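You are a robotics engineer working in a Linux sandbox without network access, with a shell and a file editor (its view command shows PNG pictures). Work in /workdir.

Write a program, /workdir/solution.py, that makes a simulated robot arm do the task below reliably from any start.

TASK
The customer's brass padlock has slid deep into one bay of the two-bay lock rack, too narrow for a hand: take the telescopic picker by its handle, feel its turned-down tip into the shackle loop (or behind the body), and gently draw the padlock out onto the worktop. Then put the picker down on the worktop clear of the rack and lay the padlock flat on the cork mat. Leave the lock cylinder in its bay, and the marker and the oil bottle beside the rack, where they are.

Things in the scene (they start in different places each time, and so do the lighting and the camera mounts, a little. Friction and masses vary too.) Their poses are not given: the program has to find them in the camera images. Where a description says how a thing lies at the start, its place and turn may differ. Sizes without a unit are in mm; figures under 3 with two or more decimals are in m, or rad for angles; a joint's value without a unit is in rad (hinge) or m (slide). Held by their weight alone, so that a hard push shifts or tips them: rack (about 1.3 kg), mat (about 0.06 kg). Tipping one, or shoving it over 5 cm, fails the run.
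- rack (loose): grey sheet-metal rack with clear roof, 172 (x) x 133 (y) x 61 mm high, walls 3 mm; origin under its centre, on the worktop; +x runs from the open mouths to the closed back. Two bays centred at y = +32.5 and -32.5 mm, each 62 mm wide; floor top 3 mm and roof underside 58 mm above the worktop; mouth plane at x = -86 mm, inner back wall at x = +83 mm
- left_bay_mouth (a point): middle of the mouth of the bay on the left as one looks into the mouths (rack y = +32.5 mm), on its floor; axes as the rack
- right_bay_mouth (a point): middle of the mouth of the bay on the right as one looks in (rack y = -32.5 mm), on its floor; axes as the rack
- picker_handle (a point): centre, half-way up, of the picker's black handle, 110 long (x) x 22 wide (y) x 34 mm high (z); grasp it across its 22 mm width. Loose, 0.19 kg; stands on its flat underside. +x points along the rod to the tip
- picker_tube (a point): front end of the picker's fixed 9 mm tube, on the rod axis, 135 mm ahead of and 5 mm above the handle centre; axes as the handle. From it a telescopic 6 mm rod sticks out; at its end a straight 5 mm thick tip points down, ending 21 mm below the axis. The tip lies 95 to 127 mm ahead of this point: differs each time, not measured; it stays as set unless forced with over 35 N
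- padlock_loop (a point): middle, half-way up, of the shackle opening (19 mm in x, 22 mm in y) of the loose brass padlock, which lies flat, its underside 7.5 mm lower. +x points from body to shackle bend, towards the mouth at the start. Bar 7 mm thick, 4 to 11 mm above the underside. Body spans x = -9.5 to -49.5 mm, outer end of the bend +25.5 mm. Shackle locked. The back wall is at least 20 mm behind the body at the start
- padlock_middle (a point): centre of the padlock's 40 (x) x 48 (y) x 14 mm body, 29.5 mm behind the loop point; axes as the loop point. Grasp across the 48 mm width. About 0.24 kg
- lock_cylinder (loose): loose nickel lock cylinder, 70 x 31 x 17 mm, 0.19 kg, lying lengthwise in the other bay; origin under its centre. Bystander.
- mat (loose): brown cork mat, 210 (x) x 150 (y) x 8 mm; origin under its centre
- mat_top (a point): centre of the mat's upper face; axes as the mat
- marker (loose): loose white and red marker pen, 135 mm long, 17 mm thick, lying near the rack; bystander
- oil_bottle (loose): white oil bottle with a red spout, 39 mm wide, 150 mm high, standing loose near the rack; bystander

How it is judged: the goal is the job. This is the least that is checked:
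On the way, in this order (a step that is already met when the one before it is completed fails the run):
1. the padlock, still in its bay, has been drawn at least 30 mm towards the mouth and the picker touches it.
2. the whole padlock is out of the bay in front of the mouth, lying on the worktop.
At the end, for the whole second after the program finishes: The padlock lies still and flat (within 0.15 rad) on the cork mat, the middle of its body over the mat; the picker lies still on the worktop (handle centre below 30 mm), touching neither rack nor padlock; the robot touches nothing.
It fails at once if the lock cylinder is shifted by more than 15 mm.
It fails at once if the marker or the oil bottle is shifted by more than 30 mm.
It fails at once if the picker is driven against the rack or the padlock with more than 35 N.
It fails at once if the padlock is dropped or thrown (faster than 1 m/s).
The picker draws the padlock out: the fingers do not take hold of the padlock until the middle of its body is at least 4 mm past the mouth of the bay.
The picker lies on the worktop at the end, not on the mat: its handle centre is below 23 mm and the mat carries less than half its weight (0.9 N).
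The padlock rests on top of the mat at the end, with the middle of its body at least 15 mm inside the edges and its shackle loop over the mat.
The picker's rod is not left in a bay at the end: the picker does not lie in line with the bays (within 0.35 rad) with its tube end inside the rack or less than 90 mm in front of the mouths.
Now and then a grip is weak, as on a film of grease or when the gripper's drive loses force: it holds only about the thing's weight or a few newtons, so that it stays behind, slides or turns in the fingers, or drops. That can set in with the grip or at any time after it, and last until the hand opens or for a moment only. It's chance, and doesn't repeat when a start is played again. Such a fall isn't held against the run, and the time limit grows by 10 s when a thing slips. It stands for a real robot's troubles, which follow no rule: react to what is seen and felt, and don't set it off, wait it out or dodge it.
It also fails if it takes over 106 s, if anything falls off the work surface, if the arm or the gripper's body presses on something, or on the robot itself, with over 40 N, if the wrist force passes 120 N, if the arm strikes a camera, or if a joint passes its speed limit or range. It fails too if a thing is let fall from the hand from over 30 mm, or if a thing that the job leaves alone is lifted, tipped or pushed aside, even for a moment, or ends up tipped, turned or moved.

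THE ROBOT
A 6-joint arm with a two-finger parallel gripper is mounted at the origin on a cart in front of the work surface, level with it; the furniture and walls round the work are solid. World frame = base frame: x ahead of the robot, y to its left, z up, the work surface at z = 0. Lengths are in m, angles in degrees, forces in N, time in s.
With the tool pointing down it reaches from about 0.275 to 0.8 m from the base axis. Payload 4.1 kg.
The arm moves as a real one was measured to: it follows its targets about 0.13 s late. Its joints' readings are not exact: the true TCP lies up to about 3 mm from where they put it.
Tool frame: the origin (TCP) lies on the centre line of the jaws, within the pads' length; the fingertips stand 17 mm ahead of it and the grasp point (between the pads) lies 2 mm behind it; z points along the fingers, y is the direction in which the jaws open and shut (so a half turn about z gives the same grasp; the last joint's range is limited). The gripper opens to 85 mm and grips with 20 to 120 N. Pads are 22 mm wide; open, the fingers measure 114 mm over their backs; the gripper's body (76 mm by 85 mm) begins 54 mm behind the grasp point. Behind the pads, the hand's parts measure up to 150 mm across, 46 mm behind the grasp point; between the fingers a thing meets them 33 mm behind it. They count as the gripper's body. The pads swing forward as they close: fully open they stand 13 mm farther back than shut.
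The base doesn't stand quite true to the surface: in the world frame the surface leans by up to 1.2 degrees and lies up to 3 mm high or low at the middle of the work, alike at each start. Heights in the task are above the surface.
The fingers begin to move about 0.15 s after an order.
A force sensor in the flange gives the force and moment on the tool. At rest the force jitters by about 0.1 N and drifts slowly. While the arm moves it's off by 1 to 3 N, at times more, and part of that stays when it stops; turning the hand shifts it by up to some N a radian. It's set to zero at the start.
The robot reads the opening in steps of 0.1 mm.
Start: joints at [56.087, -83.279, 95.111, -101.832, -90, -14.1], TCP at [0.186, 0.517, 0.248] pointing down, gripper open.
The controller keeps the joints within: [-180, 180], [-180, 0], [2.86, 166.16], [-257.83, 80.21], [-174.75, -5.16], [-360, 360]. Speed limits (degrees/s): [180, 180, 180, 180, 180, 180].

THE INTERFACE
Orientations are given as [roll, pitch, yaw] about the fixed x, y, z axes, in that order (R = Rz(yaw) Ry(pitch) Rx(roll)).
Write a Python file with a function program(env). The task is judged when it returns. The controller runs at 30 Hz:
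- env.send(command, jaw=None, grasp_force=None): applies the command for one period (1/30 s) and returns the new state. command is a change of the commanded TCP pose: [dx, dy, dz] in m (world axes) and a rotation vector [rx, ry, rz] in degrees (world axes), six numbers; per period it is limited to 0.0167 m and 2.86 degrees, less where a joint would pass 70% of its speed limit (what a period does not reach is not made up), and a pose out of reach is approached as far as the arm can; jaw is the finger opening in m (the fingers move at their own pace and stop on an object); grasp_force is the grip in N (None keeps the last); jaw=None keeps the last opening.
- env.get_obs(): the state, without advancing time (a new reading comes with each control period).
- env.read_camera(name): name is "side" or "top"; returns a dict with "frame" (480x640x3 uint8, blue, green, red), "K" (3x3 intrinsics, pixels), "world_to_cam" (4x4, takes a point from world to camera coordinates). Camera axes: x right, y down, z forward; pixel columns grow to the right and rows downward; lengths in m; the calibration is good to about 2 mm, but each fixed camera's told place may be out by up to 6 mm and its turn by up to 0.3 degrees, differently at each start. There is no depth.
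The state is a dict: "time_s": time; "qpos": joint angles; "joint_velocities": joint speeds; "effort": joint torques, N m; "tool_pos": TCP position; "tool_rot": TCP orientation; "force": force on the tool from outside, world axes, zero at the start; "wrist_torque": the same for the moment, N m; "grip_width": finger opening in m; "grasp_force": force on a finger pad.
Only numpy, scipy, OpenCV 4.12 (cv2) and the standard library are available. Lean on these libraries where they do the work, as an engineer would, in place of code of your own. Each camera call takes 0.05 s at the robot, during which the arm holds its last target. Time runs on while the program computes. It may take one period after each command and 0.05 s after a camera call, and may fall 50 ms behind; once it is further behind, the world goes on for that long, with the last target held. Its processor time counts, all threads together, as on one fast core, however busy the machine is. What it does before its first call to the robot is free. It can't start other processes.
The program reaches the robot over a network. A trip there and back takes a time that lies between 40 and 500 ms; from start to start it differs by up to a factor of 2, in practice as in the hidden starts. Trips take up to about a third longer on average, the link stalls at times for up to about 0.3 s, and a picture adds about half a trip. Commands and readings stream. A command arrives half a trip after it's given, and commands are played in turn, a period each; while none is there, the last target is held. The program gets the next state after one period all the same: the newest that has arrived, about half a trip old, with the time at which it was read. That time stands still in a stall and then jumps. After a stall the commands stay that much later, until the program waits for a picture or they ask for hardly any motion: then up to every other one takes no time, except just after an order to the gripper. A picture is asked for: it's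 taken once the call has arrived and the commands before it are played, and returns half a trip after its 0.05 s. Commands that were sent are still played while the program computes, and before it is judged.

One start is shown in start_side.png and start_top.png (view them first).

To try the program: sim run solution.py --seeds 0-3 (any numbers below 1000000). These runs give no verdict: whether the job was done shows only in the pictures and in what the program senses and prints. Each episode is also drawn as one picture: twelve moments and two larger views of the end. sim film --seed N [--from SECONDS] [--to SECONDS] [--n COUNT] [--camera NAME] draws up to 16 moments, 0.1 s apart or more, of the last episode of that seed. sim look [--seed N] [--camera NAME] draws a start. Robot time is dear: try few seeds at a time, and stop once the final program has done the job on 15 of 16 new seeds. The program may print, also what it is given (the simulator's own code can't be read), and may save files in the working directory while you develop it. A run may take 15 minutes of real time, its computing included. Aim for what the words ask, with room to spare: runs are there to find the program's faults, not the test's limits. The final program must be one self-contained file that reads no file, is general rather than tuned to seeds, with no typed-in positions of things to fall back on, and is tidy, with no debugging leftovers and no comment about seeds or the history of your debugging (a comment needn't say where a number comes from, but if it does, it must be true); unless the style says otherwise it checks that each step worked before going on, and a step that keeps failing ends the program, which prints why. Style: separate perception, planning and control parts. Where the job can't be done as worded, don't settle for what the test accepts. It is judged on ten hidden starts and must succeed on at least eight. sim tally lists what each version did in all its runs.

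View /workdir/start_side.png

View /workdir/start_top.png

```bash
cd /workdir; ls -la; sim --help; sim run --help; sim look --help; sim film --help; nproc; python3 -V
```

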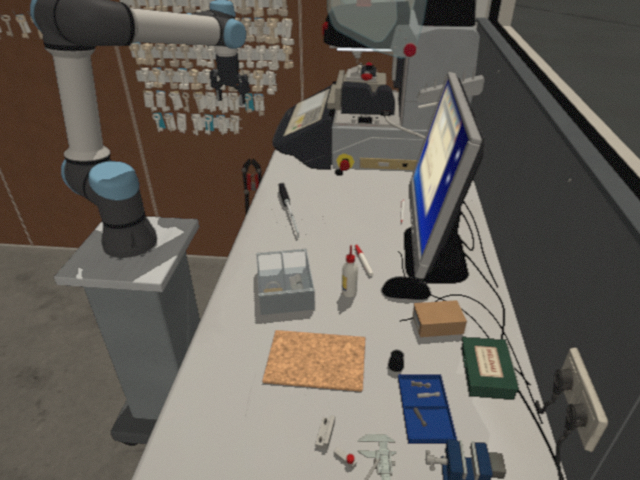

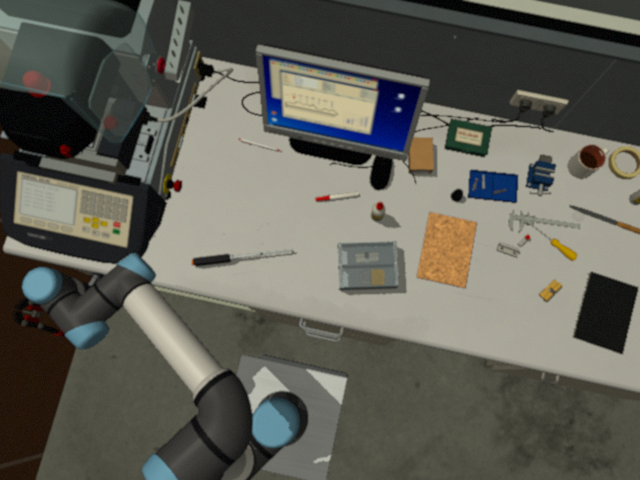

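```text
total 920
drwxr-xr-x  3 agent agent   4096 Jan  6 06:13 .
drwxr-xr-x 23 root  root    4096 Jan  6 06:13 ..
drwxr-xr-x  2 agent agent   4096 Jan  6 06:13 pics
-rw-r--r--  1 agent agent 478734 Jan  1  1970 start_side.png
-rw-r--r--  1 agent agent 447639 Jan  1  1970 start_top.png
usage: sim [-h] {run,look,film,tally} ...

positional arguments:
  {run,look,film,tally}

options:
  -h, --help            show this help message and exit
usage: sim run [-h] [--seeds SEEDS] [--film] program

positional arguments:
  program

options:
  -h, --help     show this help message and exit
  --seeds SEEDS
  --film
usage: sim look [-h] [--seed SEED] [--camera CAMERA]

options:
  -h, --help       show this help message and exit
  --seed SEED
  --camera CAMERA
usage: sim film [-h] [--seed SEED] [--from START] [--to STOP] [--n N]
                [--camera CAMERA]

options:
  -h, --help       show this help message and exit
  --seed SEED
  --from START
  --to STOP
  --n N
  --camera CAMERA
4
Python 3.13.15
```

```bash
cd /workdir; mkdir -p data; cat > cap.py <<'E'
import numpy as np, pickle, time, os
def program(env):
    o=env.get_obs()
    d={'obs':o}
    for n in ('top','side'):
        d[n]=[env.read_camera(n) for i in range(3)]
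    print(o, env.get_obs()['time_s'])
    for n in ('top','side'): print(d[n][0]['K'], d[n][0]['world_to_cam'], d[n][0].keys())
    k=len(os.listdir('data'))
    pickle.dump(d,open('data/c%d_%d.pkl'%(time.time()*1000,os.getpid()),'wb'))
E
time sim run cap.py --seeds 0-1; ls data pics; sim look --seed 2; sim tally
```

```text
seed 0: ran (2.9 s)
  peaks (forces smoothed over 0.04 s; joint_speed as a share of its limit): {'wrist_N': 0.02, 'joint_speed': 0.0}
  printed:
    {'time_s': 0.0, 'qpos': array([  56.08683857,  -83.27941552,   95.11145236, -101.83155975,
            -90.00021046,  -14.1009497 ]), 'joint_velocities': array([ 0.07516486, -0.0452043 , -0.16632991, -0.09722022, -0.13047611,
           -0.00511059]), 'effort': array([-4.70982319e-01, -2.78697456e+01, -2.27010854e+01, -2.52383315e+00,
           -2.35516216e-02,  1.46254109e-03]), 'tool_pos': array([0.18640242, 0.5174278 , 0.24830186]), 'tool_rot': array([1.79999912e+02, 5.13988903e-04, 7.01877883e+01]), 'force': array([0., 0., 0.]), 'wrist_torque': array([-4.54392508e-05, -6.39344776e-04,  3.86746304e-04]), 'grasp_force': 0.0, 'grip_width': 0.085396} 1.525
    [[604.72474658   0.         332.89200235]
     [  0.         604.72474658 238.94252399]
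     [  0.           0.           1.        ]] [[ 0.16038253 -0.98703157 -0.00679082 -0.10110089]
     [-0.96432171 -0.15521695 -0.21445592  0.54813151]
     [ 0.21062071  0.04094352 -0.97671006  1.73270397]
     [ 0.          0.          0.          1.        ]] dict_keys(['frame', 'K', 'world_to_cam'])
    [[486.31258573   0.         320.94436581]
     [  0.         486.31258573 244.60667237]
     [  0.           0.           1.        ]] [[ 0.99222962  0.1202368  -0.03199217 -0.52938011]
     [ 0.04524541 -0.58821804 -0.80743569 -0.00660414]
     [-0.11590186  0.79971411 -0.58908752  1.42574987]
     [ 0.          0.          0.          1.        ]] dict_keys(['frame', 'K', 'world_to_cam'])
seed 1: ran (2.48 s)
  peaks (forces smoothed over 0.04 s; joint_speed as a share of its limit): {'wrist_N': 0.02, 'joint_speed': 0.0}
  printed:
    {'time_s': 0.0, 'qpos': array([  56.08683857,  -83.27941552,   95.11076481, -101.83224729,
            -90.00021046,  -14.10026216]), 'joint_velocities': array([-0.04092767,  0.03663283, -0.14156938, -0.03433732,  0.19257316,
            0.14137152]), 'effort': array([-4.70203297e-01, -2.78744563e+01, -2.26993074e+01, -2.52329965e+00,
           -1.95818982e-02,  3.37093226e-03]), 'tool_pos': array([0.18640639, 0.51743371, 0.24830886]), 'tool_rot': array([ 1.79999577e+02, -8.19680374e-04,  7.01871007e+01]), 'force': array([0., 0., 0.]), 'wrist_torque': array([0.00741037, 0.00493996, 0.00279231]), 'grasp_force': 0.0, 'grip_width': 0.085396} 1.1333
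    [[604.72474658   0.         332.89200235]
     [  0.         604.72474658 238.94252399]
     [  0.           0.           1.        ]] [[ 0.12263424 -0.99233762 -0.01506322 -0.09041666]
     [-0.9734972  -0.11732601 -0.19631051  0.51777525]
     [ 0.19303899  0.03873839 -0.98042607  1.73841806]
     [ 0.          0.          0.          1.        ]] dict_keys(['frame', 'K', 'world_to_cam'])
    [[486.31258573   0.         320.94436581]
     [  0.         486.31258573 244.60667237]
     [  0.           0.           1.        ]] [[ 0.9894879   0.14283077 -0.02265092 -0.52861007]
     [ 0.06991353 -0.60956616 -0.78964625 -0.04139983]
     [-0.12659302  0.7797618  -0.61314414  1.44381168]
     [ 0.          0.          0.          1.        ]] dict_keys(['frame', 'K', 'world_to_cam'])
2 run
data:
c1799216085370_880.pkl
c1799216086485_879.pkl

pics:
picture: /workdir/pics/look_1.png
version 1, cap.py: 2 runs, on seeds 0-1; peak wrist force 0 N, highest fall 0 mm, largest shift of a thing to be left alone 0 mm
The program as it stands hasn't run.

real	0m35.751s
user	0m0.058s
sys	0m0.008s
```

```bash
cd /workdir; for s in 3 4 5 6; do sim look --seed $s; done; ls -la pics; python3 -c "
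import cv2;print(cv2.imread('pics/look_1.png').shape)"; python3 -c "import matplotlib, PIL"; pip list 2>/dev/null
```

View /workdir/pics/look_1.png

```text
picture: /workdir/pics/look_2.png
picture: /workdir/pics/look_3.png
picture: /workdir/pics/look_4.png
picture: /workdir/pics/look_5.png
total 2376
drwxr-xr-x 2 agent agent   4096 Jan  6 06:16 .
drwxr-xr-x 4 agent agent   4096 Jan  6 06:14 ..
-rw-r--r-- 1 agent agent 481422 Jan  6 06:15 look_1.png
-rw-r--r-- 1 agent agent 480578 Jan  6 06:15 look_2.png
-rw-r--r-- 1 agent agent 477648 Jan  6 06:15 look_3.png
-rw-r--r-- 1 agent agent 488328 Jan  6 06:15 look_4.png
-rw-r--r-- 1 agent agent 483850 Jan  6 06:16 look_5.png
(480, 640, 3)
Traceback (most recent call last):
  File "<string>", line 1, in <module>
    import matplotlib, PIL
ModuleNotFoundError: No module named 'matplotlib'
```

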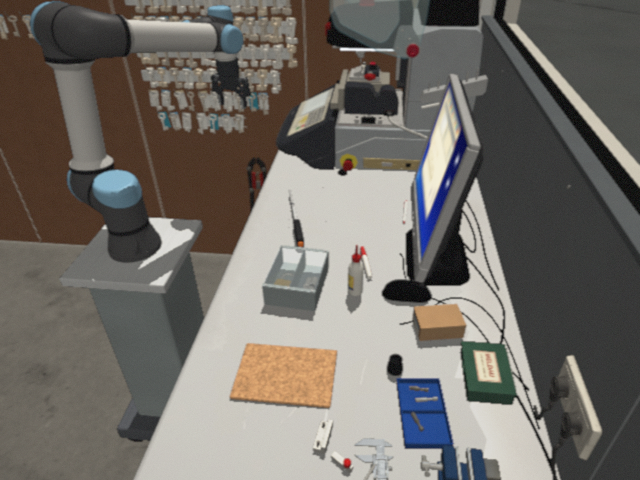

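```bash
cd /workdir; rm data/*; cat > cap.py <<'E'
import numpy as np, pickle, time, os
def program(env):
    d={}
    for n in ('top','side'):
        d[n]=[env.read_camera(n) for i in range(2)]
    f='data/c%d.pkl'%(abs(d['top'][0]['world_to_cam'][0,0])*1e6)
    print(f, env.get_obs()['time_s'])
    pickle.dump(d,open(f,'wb'))
E
sim run cap.py --seeds 0-11 | tee cap.log | grep data/ | awk '{print "mv "$1" data/s"NR-1".pkl"}' | sh; grep data/ cap.log; ls data
cat > v1.py <<'E'
import pickle,cv2,numpy as np
def ortho(c,z,x0,x1,y0,y1,res):
    # rows: x descending, cols: y descending
    W=int((y1-y0)/res);H=int((x1-x0)/res)
    A=np.array([[0,-res,x1],[-res,0,y1],[0,0,z],[0,0,1]])
    Hm=c['K']@c['world_to_cam'][:3]@A
    return cv2.warpPerspective(c['frame'],Hm,(W,H),flags=cv2.INTER_CUBIC|cv2.WARP_INVERSE_MAP)
if __name__=='__main__':
  ims=[ortho(pickle.load(open(f'data/s{i}.pkl','rb'))['top'][0],0,.2,.75,-.55,.55,.00175) for i in range(12)]
  cv2.imwrite('o.png',np.vstack([np.hstack(ims[i:i+3]) for i in range(0,12,3)]))
E
python3 v1.py
```

View /workdir/o.png

```text
    data/c160382.pkl 0.9917
    data/c122634.pkl 0.7417
    data/c138725.pkl 1.0667
    data/c179046.pkl 0.7917
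    data/c101697.pkl 0.7667
    data/c127261.pkl 1.325
    data/c210812.pkl 1.2667
    data/c64129.pkl 0.7583
    data/c82232.pkl 1.1
    data/c209635.pkl 1.0417
    data/c76904.pkl 0.8083
    data/c166032.pkl 1.0083
s0.pkl
s1.pkl
s10.pkl
s11.pkl
s2.pkl
s3.pkl
s4.pkl
s5.pkl
s6.pkl
s7.pkl
s8.pkl
s9.pkl
```

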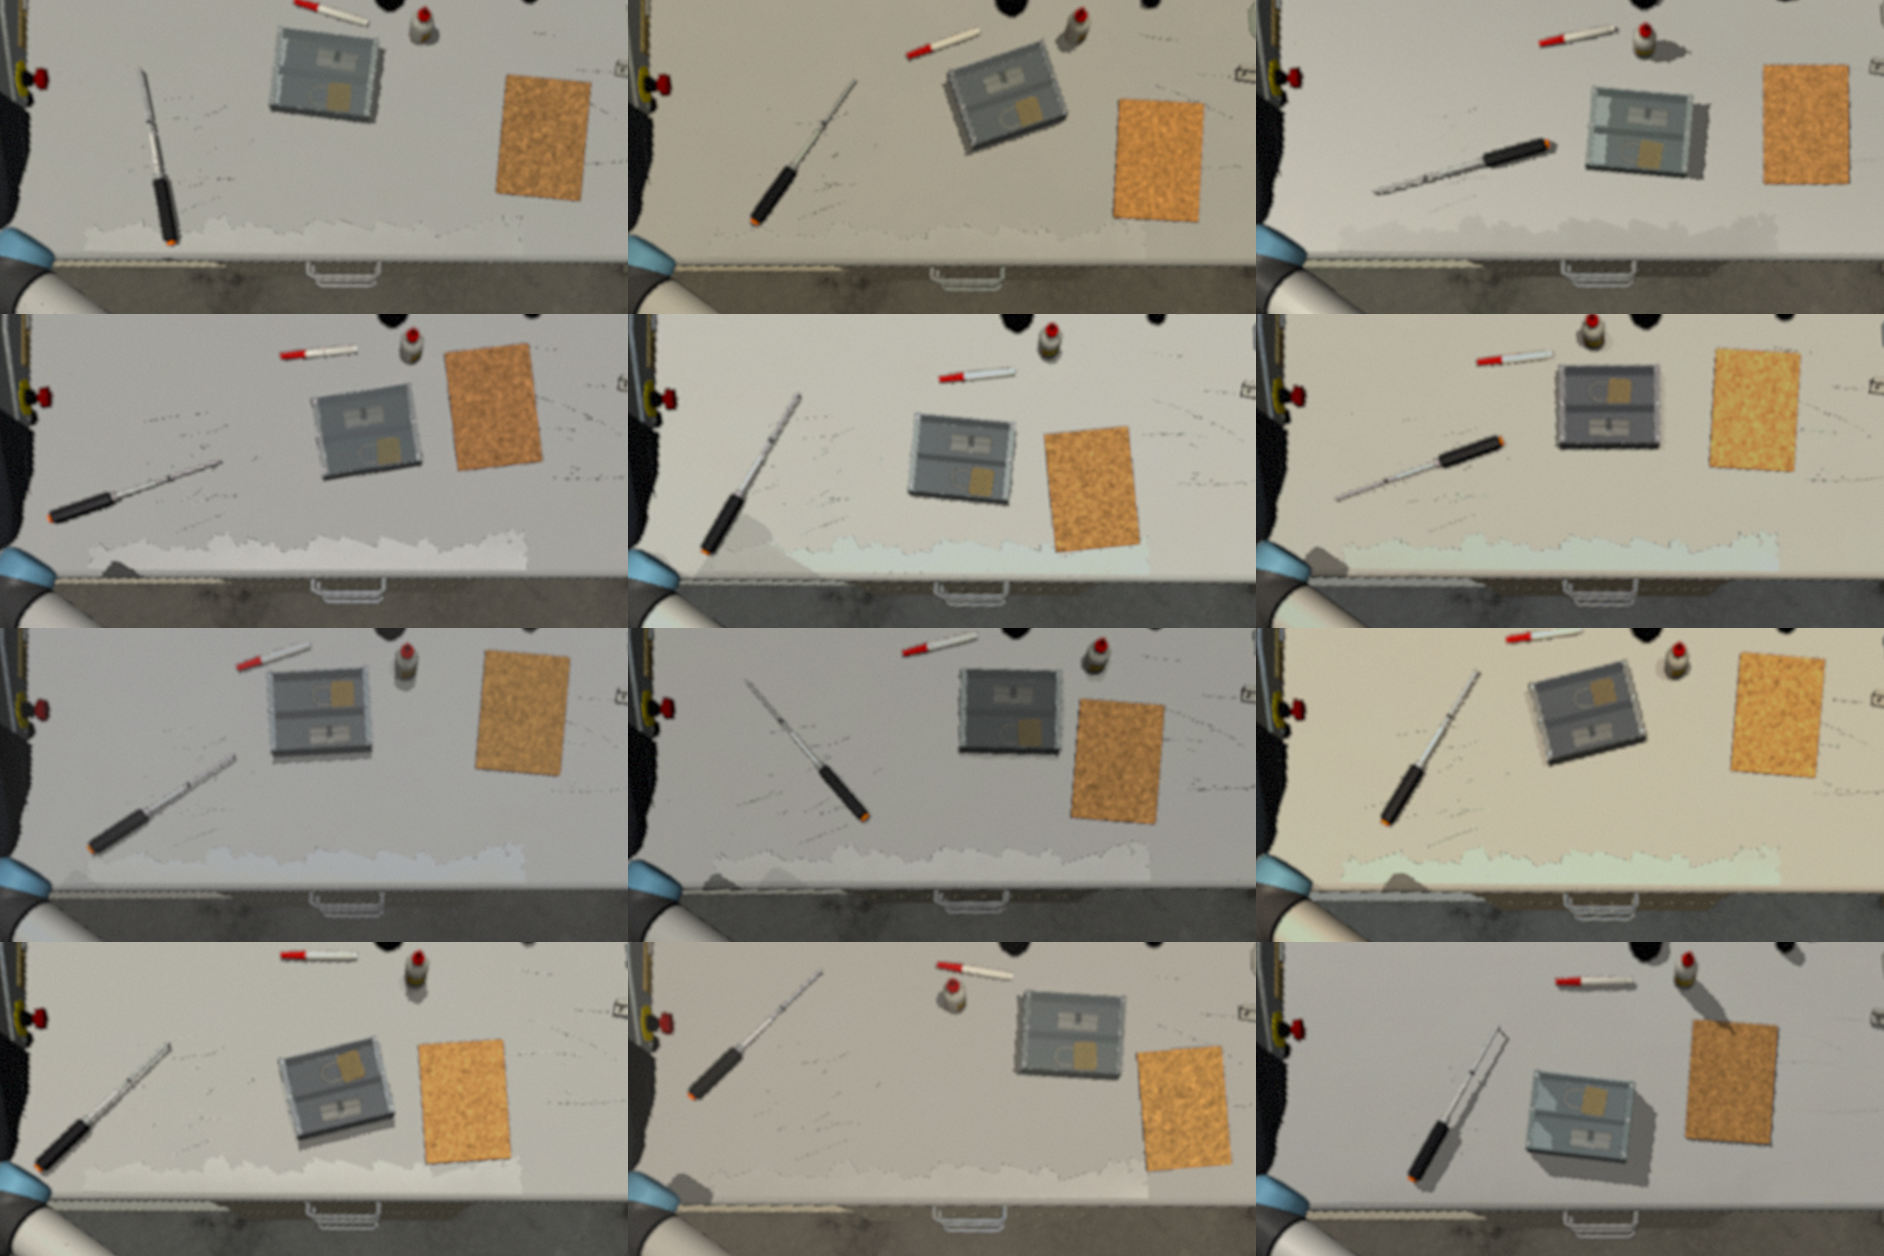

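```bash
cd /workdir; cat > v2.py <<'E'
import pickle,cv2,numpy as np
from v1 import ortho
cen=[(325,72),(1007-628,97),(1640-1256,132),(367,432-314),(962-628,458-314),(1608-1256,406-314),(320,714-628),(1010-628,710-628),(1587-1256,712-628),(336,1087-942),(1070-628,1033-942),(1580-1256,1115-942)]
ims=[]
for i in range(12):
    d=pickle.load(open(f'data/s{i}.pkl','rb'))
    P=np.array([.75-cen[i][1]*.00175,.55-cen[i][0]*.00175,.01,1])
    r=[]
    for n in('top','side'):
        c=d[n][0];u=c['K']@c['world_to_cam'][:3]@P;u=u[:2]/u[2]
        r.append(cv2.resize(cv2.getRectSubPix(c['frame'],(90,90),(round(u[0])+.5,round(u[1])-3.5)),None,fx=5,fy=5,interpolation=cv2.INTER_CUBIC))
    ims.append(np.hstack(r))
cv2.imwrite('o.png',np.vstack([np.hstack(ims[i:i+2]) for i in range(0,6,2)]))
cv2.imwrite('o2.png',np.vstack([np.hstack(ims[i:i+2]) for i in range(6,12,2)]))
d=pickle.load(open(f'data/s0.pkl','rb'))
print((d['top'][0]['frame'].astype(float)-d['top'][1]['frame']).std(), np.linalg.inv(d['top'][0]['world_to_cam']),np.linalg.inv(d['side'][0]['world_to_cam']))
E
python3 v2.py
```

View /workdir/o.png

View /workdir/o2.png

```text
2.0770213845476655 [[ 0.16038253 -0.96432171  0.21062071  0.17984659]
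 [-0.98703157 -0.15521695  0.04094352 -0.08565347]
 [-0.00679082 -0.21445592 -0.97671006  1.80921289]
 [ 0.          0.          0.          1.        ]] [[ 0.99222962  0.04524541 -0.11590186  0.69081249]
 [ 0.1202368  -0.58821804  0.79971411 -1.08042598]
 [-0.03199217 -0.80743569 -0.58908752  0.81762302]
 [ 0.          0.          0.          1.        ]]
```

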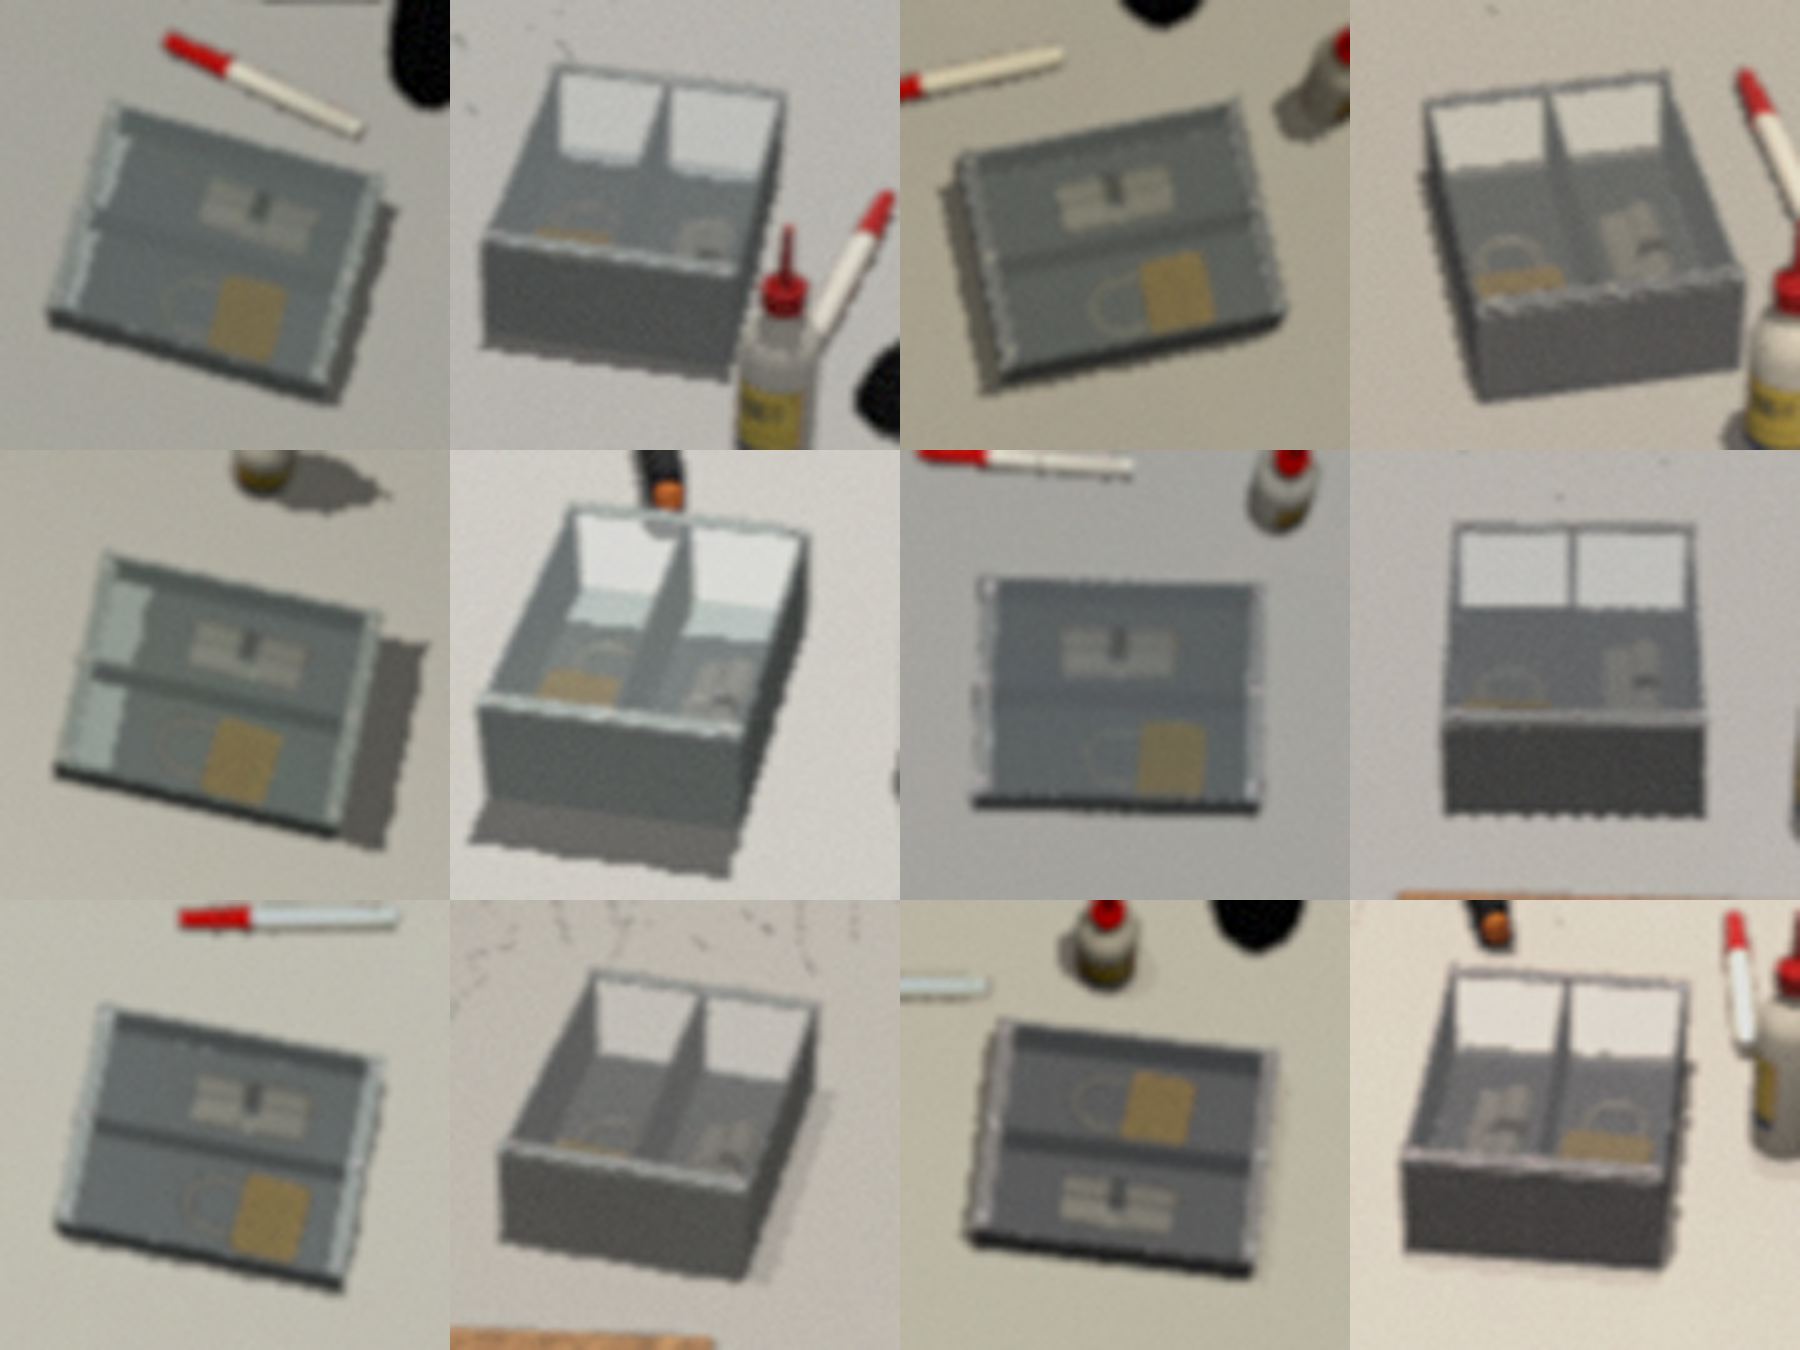

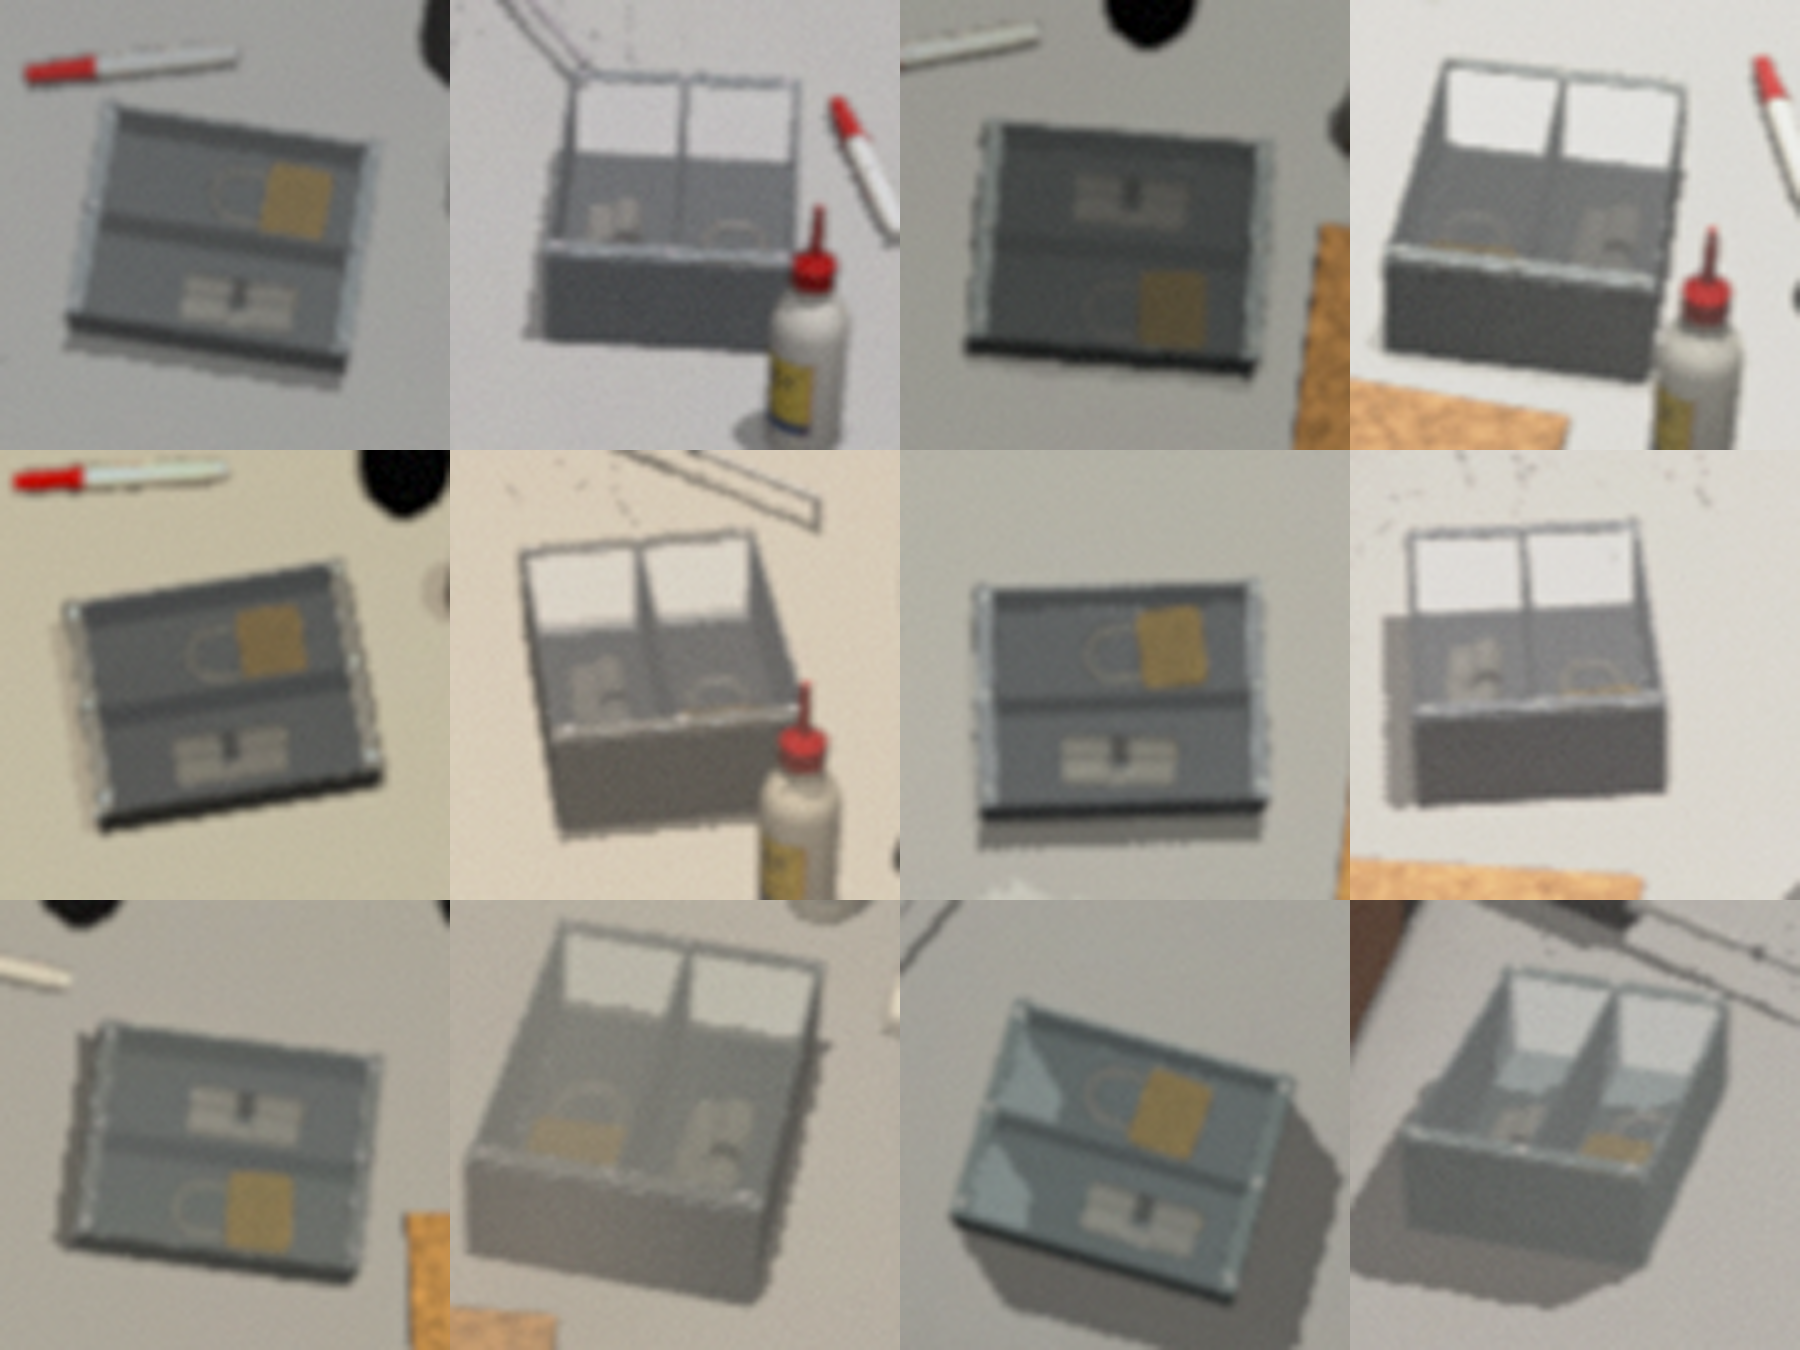

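```bash
cd /workdir; cat > v3.py <<'E'
import pickle,cv2,numpy as np
ends=[((172,243),(142,70)),((754,224),(856,80)),((1550,143),(1373,192)),((50,519),(222,462)),((705,553),(800,395)),((1502,440),(1336,499)),((91,851),(236,757)),((867,820),(745,680)),((1385,824),(1479,671)),((38,1169),(171,1044)),((691,1097),(823,971)),((1412,1181),(1500,1028))]
def w(p): return np.array([.75-(p[1]%314)*.00175,.55-(p[0]%628)*.00175,0])
ims=[]
for i in range(12):
    d=pickle.load(open(f'data/s{i}.pkl','rb'))
    a,b=w(ends[i][0]),w(ends[i][1]); C=np.linalg.inv(d['top'][0]['world_to_cam'])[:3,3]
    a+=(C-a)*.022/C[2]; b+=(C-b)*.022/C[2]
    u=(b-a)/np.linalg.norm(b-a); v=np.cross([0,0,1],u); r=[]
    for n in('top','side'):
        c=d[n][0];res=.00042
        A=np.vstack([np.c_[u*res,-v*res,a-u*.02+v*.025],[0,0,1]])
        r.append(cv2.warpPerspective(c['frame'],c['K']@c['world_to_cam'][:3]@A,(930,120),flags=cv2.INTER_CUBIC|cv2.WARP_INVERSE_MAP))
    ims.append(np.hstack(r))
cv2.imwrite('o.png',np.vstack(ims))
d=pickle.load(open(f'data/s9.pkl','rb'))
cv2.imwrite('o2.png',np.hstack([cv2.resize(d['top'][0]['frame'][40:340,0:300],None,fx=3,fy=3,interpolation=2),cv2.resize(d['side'][0]['frame'][0:300,190:490],None,fx=3,fy=3,interpolation=2)]))
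E
python3 v3.py
```

View /workdir/o.png

View /workdir/o2.png

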